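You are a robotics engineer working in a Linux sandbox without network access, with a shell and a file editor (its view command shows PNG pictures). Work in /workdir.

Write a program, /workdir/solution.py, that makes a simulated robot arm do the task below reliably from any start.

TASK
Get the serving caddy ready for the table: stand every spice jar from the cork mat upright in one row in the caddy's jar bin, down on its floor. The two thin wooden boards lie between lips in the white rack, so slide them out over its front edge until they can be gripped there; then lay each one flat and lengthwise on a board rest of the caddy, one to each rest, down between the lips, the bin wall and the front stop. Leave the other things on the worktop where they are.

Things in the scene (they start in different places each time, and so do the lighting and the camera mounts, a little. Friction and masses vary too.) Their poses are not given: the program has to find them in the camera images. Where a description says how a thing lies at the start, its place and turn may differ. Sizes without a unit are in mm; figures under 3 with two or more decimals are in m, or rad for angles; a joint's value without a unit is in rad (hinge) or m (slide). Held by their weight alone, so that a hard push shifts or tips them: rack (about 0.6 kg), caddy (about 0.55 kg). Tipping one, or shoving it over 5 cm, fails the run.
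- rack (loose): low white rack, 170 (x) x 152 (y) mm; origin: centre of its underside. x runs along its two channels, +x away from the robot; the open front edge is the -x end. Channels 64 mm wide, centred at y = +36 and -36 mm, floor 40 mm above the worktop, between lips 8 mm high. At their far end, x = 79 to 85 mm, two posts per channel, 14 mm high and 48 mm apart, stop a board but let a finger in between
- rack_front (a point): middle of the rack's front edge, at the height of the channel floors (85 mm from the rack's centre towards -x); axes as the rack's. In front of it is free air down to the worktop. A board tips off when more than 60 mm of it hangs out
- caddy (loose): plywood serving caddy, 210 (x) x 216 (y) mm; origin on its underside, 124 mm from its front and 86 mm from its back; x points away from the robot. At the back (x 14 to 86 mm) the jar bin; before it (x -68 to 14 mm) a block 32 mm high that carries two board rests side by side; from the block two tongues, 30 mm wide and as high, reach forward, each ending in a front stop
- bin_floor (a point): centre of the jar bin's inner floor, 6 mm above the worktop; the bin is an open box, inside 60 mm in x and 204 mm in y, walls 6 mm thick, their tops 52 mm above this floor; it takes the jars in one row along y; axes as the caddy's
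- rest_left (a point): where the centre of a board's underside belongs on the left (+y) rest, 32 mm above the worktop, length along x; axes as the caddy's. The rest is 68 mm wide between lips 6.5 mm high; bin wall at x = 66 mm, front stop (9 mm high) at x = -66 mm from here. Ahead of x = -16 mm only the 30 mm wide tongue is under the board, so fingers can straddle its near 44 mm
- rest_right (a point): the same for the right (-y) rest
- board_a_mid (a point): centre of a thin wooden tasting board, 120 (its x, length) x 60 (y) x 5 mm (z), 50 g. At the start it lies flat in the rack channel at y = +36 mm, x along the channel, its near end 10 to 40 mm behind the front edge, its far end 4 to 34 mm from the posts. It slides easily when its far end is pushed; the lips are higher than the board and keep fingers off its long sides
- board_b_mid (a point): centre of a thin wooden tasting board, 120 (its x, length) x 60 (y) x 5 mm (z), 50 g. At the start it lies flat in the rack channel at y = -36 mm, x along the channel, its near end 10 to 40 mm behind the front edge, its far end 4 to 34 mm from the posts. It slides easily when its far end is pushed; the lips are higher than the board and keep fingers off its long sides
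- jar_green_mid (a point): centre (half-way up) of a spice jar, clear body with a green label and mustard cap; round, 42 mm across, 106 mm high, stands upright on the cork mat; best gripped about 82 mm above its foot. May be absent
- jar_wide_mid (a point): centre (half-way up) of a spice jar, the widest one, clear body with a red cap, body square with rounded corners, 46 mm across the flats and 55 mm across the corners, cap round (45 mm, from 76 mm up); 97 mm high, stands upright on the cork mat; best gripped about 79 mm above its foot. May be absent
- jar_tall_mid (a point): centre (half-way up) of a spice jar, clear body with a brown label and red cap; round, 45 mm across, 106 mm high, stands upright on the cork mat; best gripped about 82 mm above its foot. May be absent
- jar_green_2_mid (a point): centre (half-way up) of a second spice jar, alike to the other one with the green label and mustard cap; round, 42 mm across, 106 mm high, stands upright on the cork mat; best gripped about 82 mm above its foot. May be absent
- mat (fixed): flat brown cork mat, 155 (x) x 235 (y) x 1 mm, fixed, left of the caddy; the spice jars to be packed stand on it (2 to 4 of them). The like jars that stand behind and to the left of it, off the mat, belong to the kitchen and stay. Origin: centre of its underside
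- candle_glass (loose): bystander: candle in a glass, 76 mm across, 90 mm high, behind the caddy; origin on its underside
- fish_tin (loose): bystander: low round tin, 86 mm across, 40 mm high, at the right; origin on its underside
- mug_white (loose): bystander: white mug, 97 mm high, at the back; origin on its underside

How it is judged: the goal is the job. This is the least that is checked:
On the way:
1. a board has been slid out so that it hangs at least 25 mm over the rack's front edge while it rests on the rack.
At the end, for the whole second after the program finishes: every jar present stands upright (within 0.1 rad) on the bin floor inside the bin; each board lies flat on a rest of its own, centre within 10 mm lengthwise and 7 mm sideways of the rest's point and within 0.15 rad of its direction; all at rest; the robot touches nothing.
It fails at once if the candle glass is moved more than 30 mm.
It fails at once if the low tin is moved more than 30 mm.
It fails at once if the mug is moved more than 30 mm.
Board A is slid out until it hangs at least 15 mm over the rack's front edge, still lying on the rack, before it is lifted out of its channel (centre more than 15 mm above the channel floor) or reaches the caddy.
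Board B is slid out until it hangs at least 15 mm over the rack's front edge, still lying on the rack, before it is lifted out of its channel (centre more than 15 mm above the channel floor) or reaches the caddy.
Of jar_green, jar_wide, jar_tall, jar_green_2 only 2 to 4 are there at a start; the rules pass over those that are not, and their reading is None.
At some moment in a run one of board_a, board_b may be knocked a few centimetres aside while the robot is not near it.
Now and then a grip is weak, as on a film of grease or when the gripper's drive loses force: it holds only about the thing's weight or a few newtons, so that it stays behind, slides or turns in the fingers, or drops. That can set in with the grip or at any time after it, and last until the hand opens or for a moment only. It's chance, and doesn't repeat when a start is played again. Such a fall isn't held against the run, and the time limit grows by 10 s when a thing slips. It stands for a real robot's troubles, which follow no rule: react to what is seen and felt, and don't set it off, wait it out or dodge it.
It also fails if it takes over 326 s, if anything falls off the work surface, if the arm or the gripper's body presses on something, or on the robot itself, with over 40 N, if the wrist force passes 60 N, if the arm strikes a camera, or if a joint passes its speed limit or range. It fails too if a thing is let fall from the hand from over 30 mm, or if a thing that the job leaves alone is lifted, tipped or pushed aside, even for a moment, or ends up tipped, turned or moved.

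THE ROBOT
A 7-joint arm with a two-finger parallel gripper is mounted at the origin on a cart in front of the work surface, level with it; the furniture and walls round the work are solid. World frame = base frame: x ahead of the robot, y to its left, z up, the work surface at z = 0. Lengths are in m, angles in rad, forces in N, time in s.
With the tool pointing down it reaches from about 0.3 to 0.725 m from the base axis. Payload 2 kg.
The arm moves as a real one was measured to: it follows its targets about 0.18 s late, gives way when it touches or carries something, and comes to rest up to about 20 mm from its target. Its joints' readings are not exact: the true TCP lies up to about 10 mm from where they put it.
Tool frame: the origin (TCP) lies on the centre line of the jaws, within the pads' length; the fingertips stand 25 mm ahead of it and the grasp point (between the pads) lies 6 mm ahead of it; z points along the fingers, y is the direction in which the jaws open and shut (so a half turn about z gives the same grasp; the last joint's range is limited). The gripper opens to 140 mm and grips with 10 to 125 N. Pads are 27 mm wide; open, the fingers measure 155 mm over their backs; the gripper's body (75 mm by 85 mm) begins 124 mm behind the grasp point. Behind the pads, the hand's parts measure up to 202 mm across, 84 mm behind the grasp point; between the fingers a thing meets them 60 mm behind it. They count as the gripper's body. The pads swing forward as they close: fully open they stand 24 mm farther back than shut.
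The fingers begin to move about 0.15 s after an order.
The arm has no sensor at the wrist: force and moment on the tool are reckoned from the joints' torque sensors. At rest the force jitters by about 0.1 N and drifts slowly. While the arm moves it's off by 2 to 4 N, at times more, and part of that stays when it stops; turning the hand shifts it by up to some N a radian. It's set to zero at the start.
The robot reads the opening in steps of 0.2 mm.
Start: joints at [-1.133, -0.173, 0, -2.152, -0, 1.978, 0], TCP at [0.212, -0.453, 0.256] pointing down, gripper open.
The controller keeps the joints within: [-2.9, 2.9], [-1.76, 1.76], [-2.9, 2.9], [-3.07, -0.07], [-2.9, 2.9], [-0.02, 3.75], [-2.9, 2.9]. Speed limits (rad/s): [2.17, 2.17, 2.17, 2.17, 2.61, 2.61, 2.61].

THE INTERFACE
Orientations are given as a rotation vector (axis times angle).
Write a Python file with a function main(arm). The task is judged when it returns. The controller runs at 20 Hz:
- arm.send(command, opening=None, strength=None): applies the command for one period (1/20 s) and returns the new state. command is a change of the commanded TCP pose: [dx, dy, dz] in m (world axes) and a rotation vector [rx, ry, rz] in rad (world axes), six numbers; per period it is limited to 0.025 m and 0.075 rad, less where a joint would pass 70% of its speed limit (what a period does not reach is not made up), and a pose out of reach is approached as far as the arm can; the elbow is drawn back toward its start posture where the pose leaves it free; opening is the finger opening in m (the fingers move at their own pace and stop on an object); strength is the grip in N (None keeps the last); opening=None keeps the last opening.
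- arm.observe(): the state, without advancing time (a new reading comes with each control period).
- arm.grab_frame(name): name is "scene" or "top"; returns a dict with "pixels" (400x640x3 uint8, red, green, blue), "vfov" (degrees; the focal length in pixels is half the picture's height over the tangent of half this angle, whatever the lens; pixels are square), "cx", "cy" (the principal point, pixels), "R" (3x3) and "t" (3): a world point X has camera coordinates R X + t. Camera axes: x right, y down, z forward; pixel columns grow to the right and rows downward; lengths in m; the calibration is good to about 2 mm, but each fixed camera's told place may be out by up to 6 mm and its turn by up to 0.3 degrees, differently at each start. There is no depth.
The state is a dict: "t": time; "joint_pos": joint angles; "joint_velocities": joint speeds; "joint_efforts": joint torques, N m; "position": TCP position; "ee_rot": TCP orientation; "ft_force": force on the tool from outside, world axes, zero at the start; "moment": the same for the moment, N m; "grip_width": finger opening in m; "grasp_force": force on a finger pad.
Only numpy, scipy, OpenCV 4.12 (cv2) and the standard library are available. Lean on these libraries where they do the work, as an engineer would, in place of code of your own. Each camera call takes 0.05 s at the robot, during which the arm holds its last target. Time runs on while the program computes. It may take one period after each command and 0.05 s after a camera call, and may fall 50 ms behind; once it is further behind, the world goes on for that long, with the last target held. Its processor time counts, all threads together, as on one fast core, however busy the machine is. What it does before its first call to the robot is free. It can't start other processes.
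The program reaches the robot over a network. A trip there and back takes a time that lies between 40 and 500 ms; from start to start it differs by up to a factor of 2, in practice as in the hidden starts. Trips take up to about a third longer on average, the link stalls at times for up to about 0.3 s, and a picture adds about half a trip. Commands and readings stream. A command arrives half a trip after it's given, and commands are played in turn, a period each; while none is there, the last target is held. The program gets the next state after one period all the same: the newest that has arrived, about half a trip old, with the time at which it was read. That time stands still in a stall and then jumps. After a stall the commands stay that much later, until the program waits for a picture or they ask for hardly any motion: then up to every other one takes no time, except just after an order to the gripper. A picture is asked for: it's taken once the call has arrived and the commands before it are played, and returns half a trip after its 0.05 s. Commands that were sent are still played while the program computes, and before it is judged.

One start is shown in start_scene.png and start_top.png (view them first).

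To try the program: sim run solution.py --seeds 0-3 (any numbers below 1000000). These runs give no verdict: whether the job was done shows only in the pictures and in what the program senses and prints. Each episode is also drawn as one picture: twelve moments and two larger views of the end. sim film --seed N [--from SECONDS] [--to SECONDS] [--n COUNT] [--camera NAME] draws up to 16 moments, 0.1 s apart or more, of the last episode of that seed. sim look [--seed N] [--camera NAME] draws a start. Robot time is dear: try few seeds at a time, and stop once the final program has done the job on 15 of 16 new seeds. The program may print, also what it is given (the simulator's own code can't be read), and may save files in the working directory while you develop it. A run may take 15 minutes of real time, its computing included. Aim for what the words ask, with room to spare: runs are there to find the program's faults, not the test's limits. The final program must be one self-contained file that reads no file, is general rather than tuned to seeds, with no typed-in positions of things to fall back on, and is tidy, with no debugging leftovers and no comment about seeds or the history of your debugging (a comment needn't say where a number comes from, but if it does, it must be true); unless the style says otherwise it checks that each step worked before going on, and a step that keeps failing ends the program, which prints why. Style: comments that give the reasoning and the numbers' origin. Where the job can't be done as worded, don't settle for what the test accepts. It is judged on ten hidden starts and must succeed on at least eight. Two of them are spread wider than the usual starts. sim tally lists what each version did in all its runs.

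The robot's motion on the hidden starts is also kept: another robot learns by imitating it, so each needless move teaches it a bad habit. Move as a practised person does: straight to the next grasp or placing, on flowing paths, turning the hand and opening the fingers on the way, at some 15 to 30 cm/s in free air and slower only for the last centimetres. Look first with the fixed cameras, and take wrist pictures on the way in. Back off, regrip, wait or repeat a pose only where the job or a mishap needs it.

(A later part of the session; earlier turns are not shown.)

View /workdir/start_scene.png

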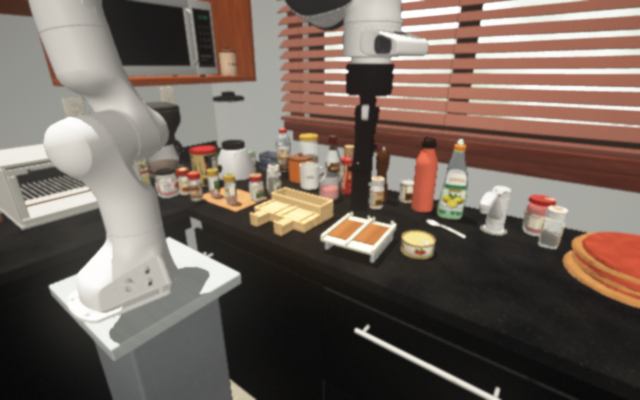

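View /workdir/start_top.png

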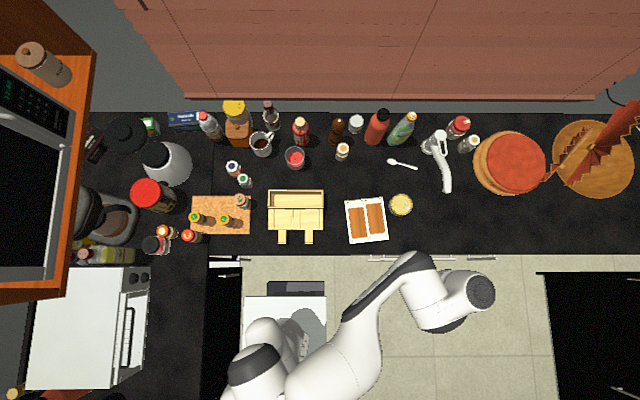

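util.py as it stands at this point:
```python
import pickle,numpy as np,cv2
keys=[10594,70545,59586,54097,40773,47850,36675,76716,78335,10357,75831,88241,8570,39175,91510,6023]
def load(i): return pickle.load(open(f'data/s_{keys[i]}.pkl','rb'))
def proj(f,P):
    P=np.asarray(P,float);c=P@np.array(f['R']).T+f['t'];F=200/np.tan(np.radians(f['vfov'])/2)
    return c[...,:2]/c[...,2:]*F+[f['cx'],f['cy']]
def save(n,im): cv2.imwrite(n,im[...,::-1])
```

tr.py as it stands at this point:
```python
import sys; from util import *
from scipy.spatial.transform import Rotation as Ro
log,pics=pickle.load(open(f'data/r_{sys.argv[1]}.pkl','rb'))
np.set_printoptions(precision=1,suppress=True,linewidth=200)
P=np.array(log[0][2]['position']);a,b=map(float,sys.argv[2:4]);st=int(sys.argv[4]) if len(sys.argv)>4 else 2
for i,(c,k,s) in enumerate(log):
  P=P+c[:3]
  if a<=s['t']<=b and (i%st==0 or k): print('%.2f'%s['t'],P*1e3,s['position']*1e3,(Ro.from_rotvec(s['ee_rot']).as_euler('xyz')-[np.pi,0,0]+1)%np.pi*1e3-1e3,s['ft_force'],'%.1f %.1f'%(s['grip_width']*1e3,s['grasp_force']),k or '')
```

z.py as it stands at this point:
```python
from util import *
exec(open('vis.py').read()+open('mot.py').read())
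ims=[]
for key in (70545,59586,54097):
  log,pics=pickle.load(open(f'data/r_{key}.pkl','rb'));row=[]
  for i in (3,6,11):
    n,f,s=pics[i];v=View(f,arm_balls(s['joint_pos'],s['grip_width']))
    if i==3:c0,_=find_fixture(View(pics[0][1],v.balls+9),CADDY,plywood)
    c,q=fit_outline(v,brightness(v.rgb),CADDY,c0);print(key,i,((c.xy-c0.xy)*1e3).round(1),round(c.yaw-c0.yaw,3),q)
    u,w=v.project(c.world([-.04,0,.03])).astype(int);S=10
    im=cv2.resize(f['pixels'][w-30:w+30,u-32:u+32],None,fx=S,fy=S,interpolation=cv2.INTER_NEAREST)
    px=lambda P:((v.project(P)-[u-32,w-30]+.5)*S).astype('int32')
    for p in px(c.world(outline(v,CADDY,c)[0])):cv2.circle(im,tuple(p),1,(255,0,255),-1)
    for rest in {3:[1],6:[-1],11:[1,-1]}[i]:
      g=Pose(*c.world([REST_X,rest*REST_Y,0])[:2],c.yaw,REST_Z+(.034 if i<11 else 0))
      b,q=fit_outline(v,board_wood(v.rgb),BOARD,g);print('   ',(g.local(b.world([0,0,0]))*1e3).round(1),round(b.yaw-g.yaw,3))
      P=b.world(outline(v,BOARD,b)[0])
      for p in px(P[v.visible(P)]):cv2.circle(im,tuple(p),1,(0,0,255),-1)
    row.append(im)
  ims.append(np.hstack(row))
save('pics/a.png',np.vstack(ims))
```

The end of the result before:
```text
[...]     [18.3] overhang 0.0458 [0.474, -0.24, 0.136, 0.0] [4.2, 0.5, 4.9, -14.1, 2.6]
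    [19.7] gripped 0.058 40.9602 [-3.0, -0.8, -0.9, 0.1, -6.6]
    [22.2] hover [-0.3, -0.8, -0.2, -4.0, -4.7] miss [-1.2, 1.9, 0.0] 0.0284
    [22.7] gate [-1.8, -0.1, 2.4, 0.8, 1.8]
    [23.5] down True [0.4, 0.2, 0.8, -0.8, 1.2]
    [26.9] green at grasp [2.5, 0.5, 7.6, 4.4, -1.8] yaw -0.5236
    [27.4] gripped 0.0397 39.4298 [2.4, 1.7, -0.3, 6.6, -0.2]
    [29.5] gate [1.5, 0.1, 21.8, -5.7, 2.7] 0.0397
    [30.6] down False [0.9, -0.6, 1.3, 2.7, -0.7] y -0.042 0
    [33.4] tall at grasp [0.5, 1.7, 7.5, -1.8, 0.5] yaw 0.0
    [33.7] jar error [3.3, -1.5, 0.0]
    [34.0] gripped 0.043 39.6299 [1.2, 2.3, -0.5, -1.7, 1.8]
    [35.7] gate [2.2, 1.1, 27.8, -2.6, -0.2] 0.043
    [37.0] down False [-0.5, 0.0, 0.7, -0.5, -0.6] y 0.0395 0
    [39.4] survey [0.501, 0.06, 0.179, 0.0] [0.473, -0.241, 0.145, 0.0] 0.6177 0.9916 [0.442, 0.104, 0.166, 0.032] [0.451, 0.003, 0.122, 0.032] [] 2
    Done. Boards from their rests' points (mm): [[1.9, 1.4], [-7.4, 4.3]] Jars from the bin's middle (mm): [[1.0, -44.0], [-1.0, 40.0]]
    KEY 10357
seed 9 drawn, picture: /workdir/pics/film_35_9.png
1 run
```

```bash
cd /workdir; cat > z.py <<'E'
from util import *
import sys
exec(open('src.py').read())
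ims=[]
for key in sys.argv[1:]:
  log,pics=pickle.load(open(f'data/r_{key}.pkl','rb'));row=[]
  for i,rest in ((3,1),(6,-1)):
    n,f,s=pics[i];v=View(f,arm_balls(s['joint_pos'],s['grip_width'])+[-.008,0,0,0])
    if i==3:c,_=find_fixture(View(pics[0][1],v.balls+9),CADDY,plywood)
    g=c.child(REST_X-.006,rest*REST_Y,REST_Z+.02);b=fit_board(v,g) or g;print(key,(g.local(b.origin)*1e3).round(1),round(b.yaw-g.yaw,3))
    u,w=v.project(g.origin).astype(int);S=12
    for img in (f['pixels'],np.dstack([(v.wood*255).astype('uint8')]*3)):
      im=cv2.resize(img[w-25:w+15,u-19:u+19],None,fx=S,fy=S,interpolation=cv2.INTER_NEAREST)
      px=lambda P:((v.project(P)-[u-19,w-25]+.5)*S).astype('int32')
      P=b.world(outline(v,BOARD,b)[0])
      for p in px(P[v.visible(P)]):cv2.circle(im,tuple(p),2,(0,0,255),-1)
      row.append(im)
  ims.append(np.hstack(row))
save('pics/a.png',np.vstack(ims))
E
python3 z.py 47850 36675 10357; python3 tr.py 47850 18.9 21.3 2
```

View /workdir/pics/a.png

```text
47850 [8. 5. 0.] 0.025
47850 [10.2  0.3  0. ] 0.023
36675 [5.3 5.7 0. ] 0.048
36675 [-5.4  0.1  0. ] 0.056
10357 [2.7 5.2 0. ] 0.033
10357 [-3.8  0.6  0. ] 0.017
19.09 [ 362.8 -340.4   85.5] [ 367.  -335.2   89.4] [   5.  -346.4  -92.5] [-2.8 -2.6 -1.1] 95.0 0.0 
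19.20 [ 362.  -340.5   82.7] [ 366.5 -334.8   88.7] [   5.  -345.3  -89.8] [-3.6 -2.  -0.3] 95.0 0.0 
19.29 [ 362.7 -339.6   82.7] [ 366.5 -334.7   88.6] [   4.6 -345.2  -88.5] [-3.1 -2.1 -0.3] 95.0 0.0 
19.39 [ 361.3 -340.7   69.4] [ 365.5 -334.8   87.2] [   5.4 -347.5  -84. ] [-1.8 -2.  -0.7] 95.0 0.0 
19.49 [ 360.8 -340.9   64.1] [ 363.  -335.3   84.1] [   6.9 -346.8  -80.4] [-2.5 -2.9 -0.5] 95.0 0.0 
19.59 [ 360.6 -341.3   57.2] [ 362.3 -335.5   81.5] [   7.1 -347.7  -79.2] [-1.4 -2.4  0.7] 95.0 0.0 
19.69 [ 360.5 -341.4   57.1] [ 361.4 -336.3   76.4] [   7.  -353.1  -79.4] [-2.3 -2.2 -0.4] 95.0 0.0 
19.80 [ 358.7 -342.6   55.5] [ 359.5 -336.8   68.5] [   7.  -353.1  -79.4] [-2.3 -2.4 -0.2] 95.0 0.0 
19.90 [ 359.1 -343.3   54.7] [ 357.6 -336.7   61.3] [   6.9 -349.2  -78.4] [-2.9 -2.7 -1.2] 95.0 0.0 
19.99 [ 364.3 -343.9   55. ] [ 356.1 -336.7   57. ] [   6.1 -344.3  -77.8] [-2.3 -2.7 -1.1] 95.0 0.0 
20.10 [ 367.7 -344.2   55.2] [ 354.8 -337.3   54.4] [   4.4 -340.2  -78.4] [-2.6 -2.1 -1.6] 95.0 0.0 
20.19 [ 368.5 -344.3   55.2] [ 354.3 -337.7   53.4] [   3.3 -338.8  -79.3] [-2.6 -1.5 -0.4] 95.0 0.0 
20.30 [ 369.4 -344.4   55.2] [ 356.3 -338.1   53.6] [   2.2 -342.7  -78.1] [-3.3 -2.3 -0.8] 95.0 0.0 
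20.39 [ 368.8 -345.4   55.3] [ 359.2 -338.4   54.3] [   0.9 -346.4  -76. ] [-3.  -2.6 -0.9] 95.0 0.0 {'opening': 0.0, 'strength': 40}
20.49 [ 367.  -347.    55.3] [ 361.8 -338.5   54.6] [  -0.1 -349.1  -74.5] [-1.8 -2.4 -1.1] 95.0 0.0 
20.60 [ 366.8 -347.2   55.3] [ 363.4 -338.5   54.5] [  -0.8 -350.7  -73.7] [-1.8 -2.7 -0.8] 95.0 0.0 
20.70 [ 366.8 -347.2   55.3] [ 363.8 -338.7   54.2] [  -1.2 -351.2  -73.7] [-2.2 -3.2 -1. ] 85.2 0.0 
20.80 [ 366.8 -347.2   55.3] [ 363.8 -338.9   54.1] [  -1.5 -351.4  -73.8] [-2.6 -1.2 -1.8] 60.2 6.1 
20.89 [ 366.8 -347.2   55.3] [ 364.6 -339.8   54.8] [  -3.  -353.   -73.8] [-2.9 -2.4  0.1] 58.2 39.6 
21.00 [ 364.6 -343.6   63.2] [ 364.5 -339.8   54.7] [  -3.1 -352.9  -73.6] [-2.7 -2.5  0.1] 58.2 39.6 
21.09 [ 358.5 -336.6   78.9] [ 364.5 -339.7   54.7] [  -3.  -352.9  -73.6] [-2.8 -2.7  0.1] 58.2 39.6 
21.19 [ 357.9 -336.3   97.2] [ 364.5 -339.7   54.7] [  -3.  -352.8  -73.7] [-2.7 -2.7  0.2] 58.2 39.6 
21.30 [ 363.1 -324.5   97.5] [ 364.2 -339.9   55.4] [  -3.6 -350.7  -71.3] [-2.4 -2.6 -2.3] 58.2 39.7
```

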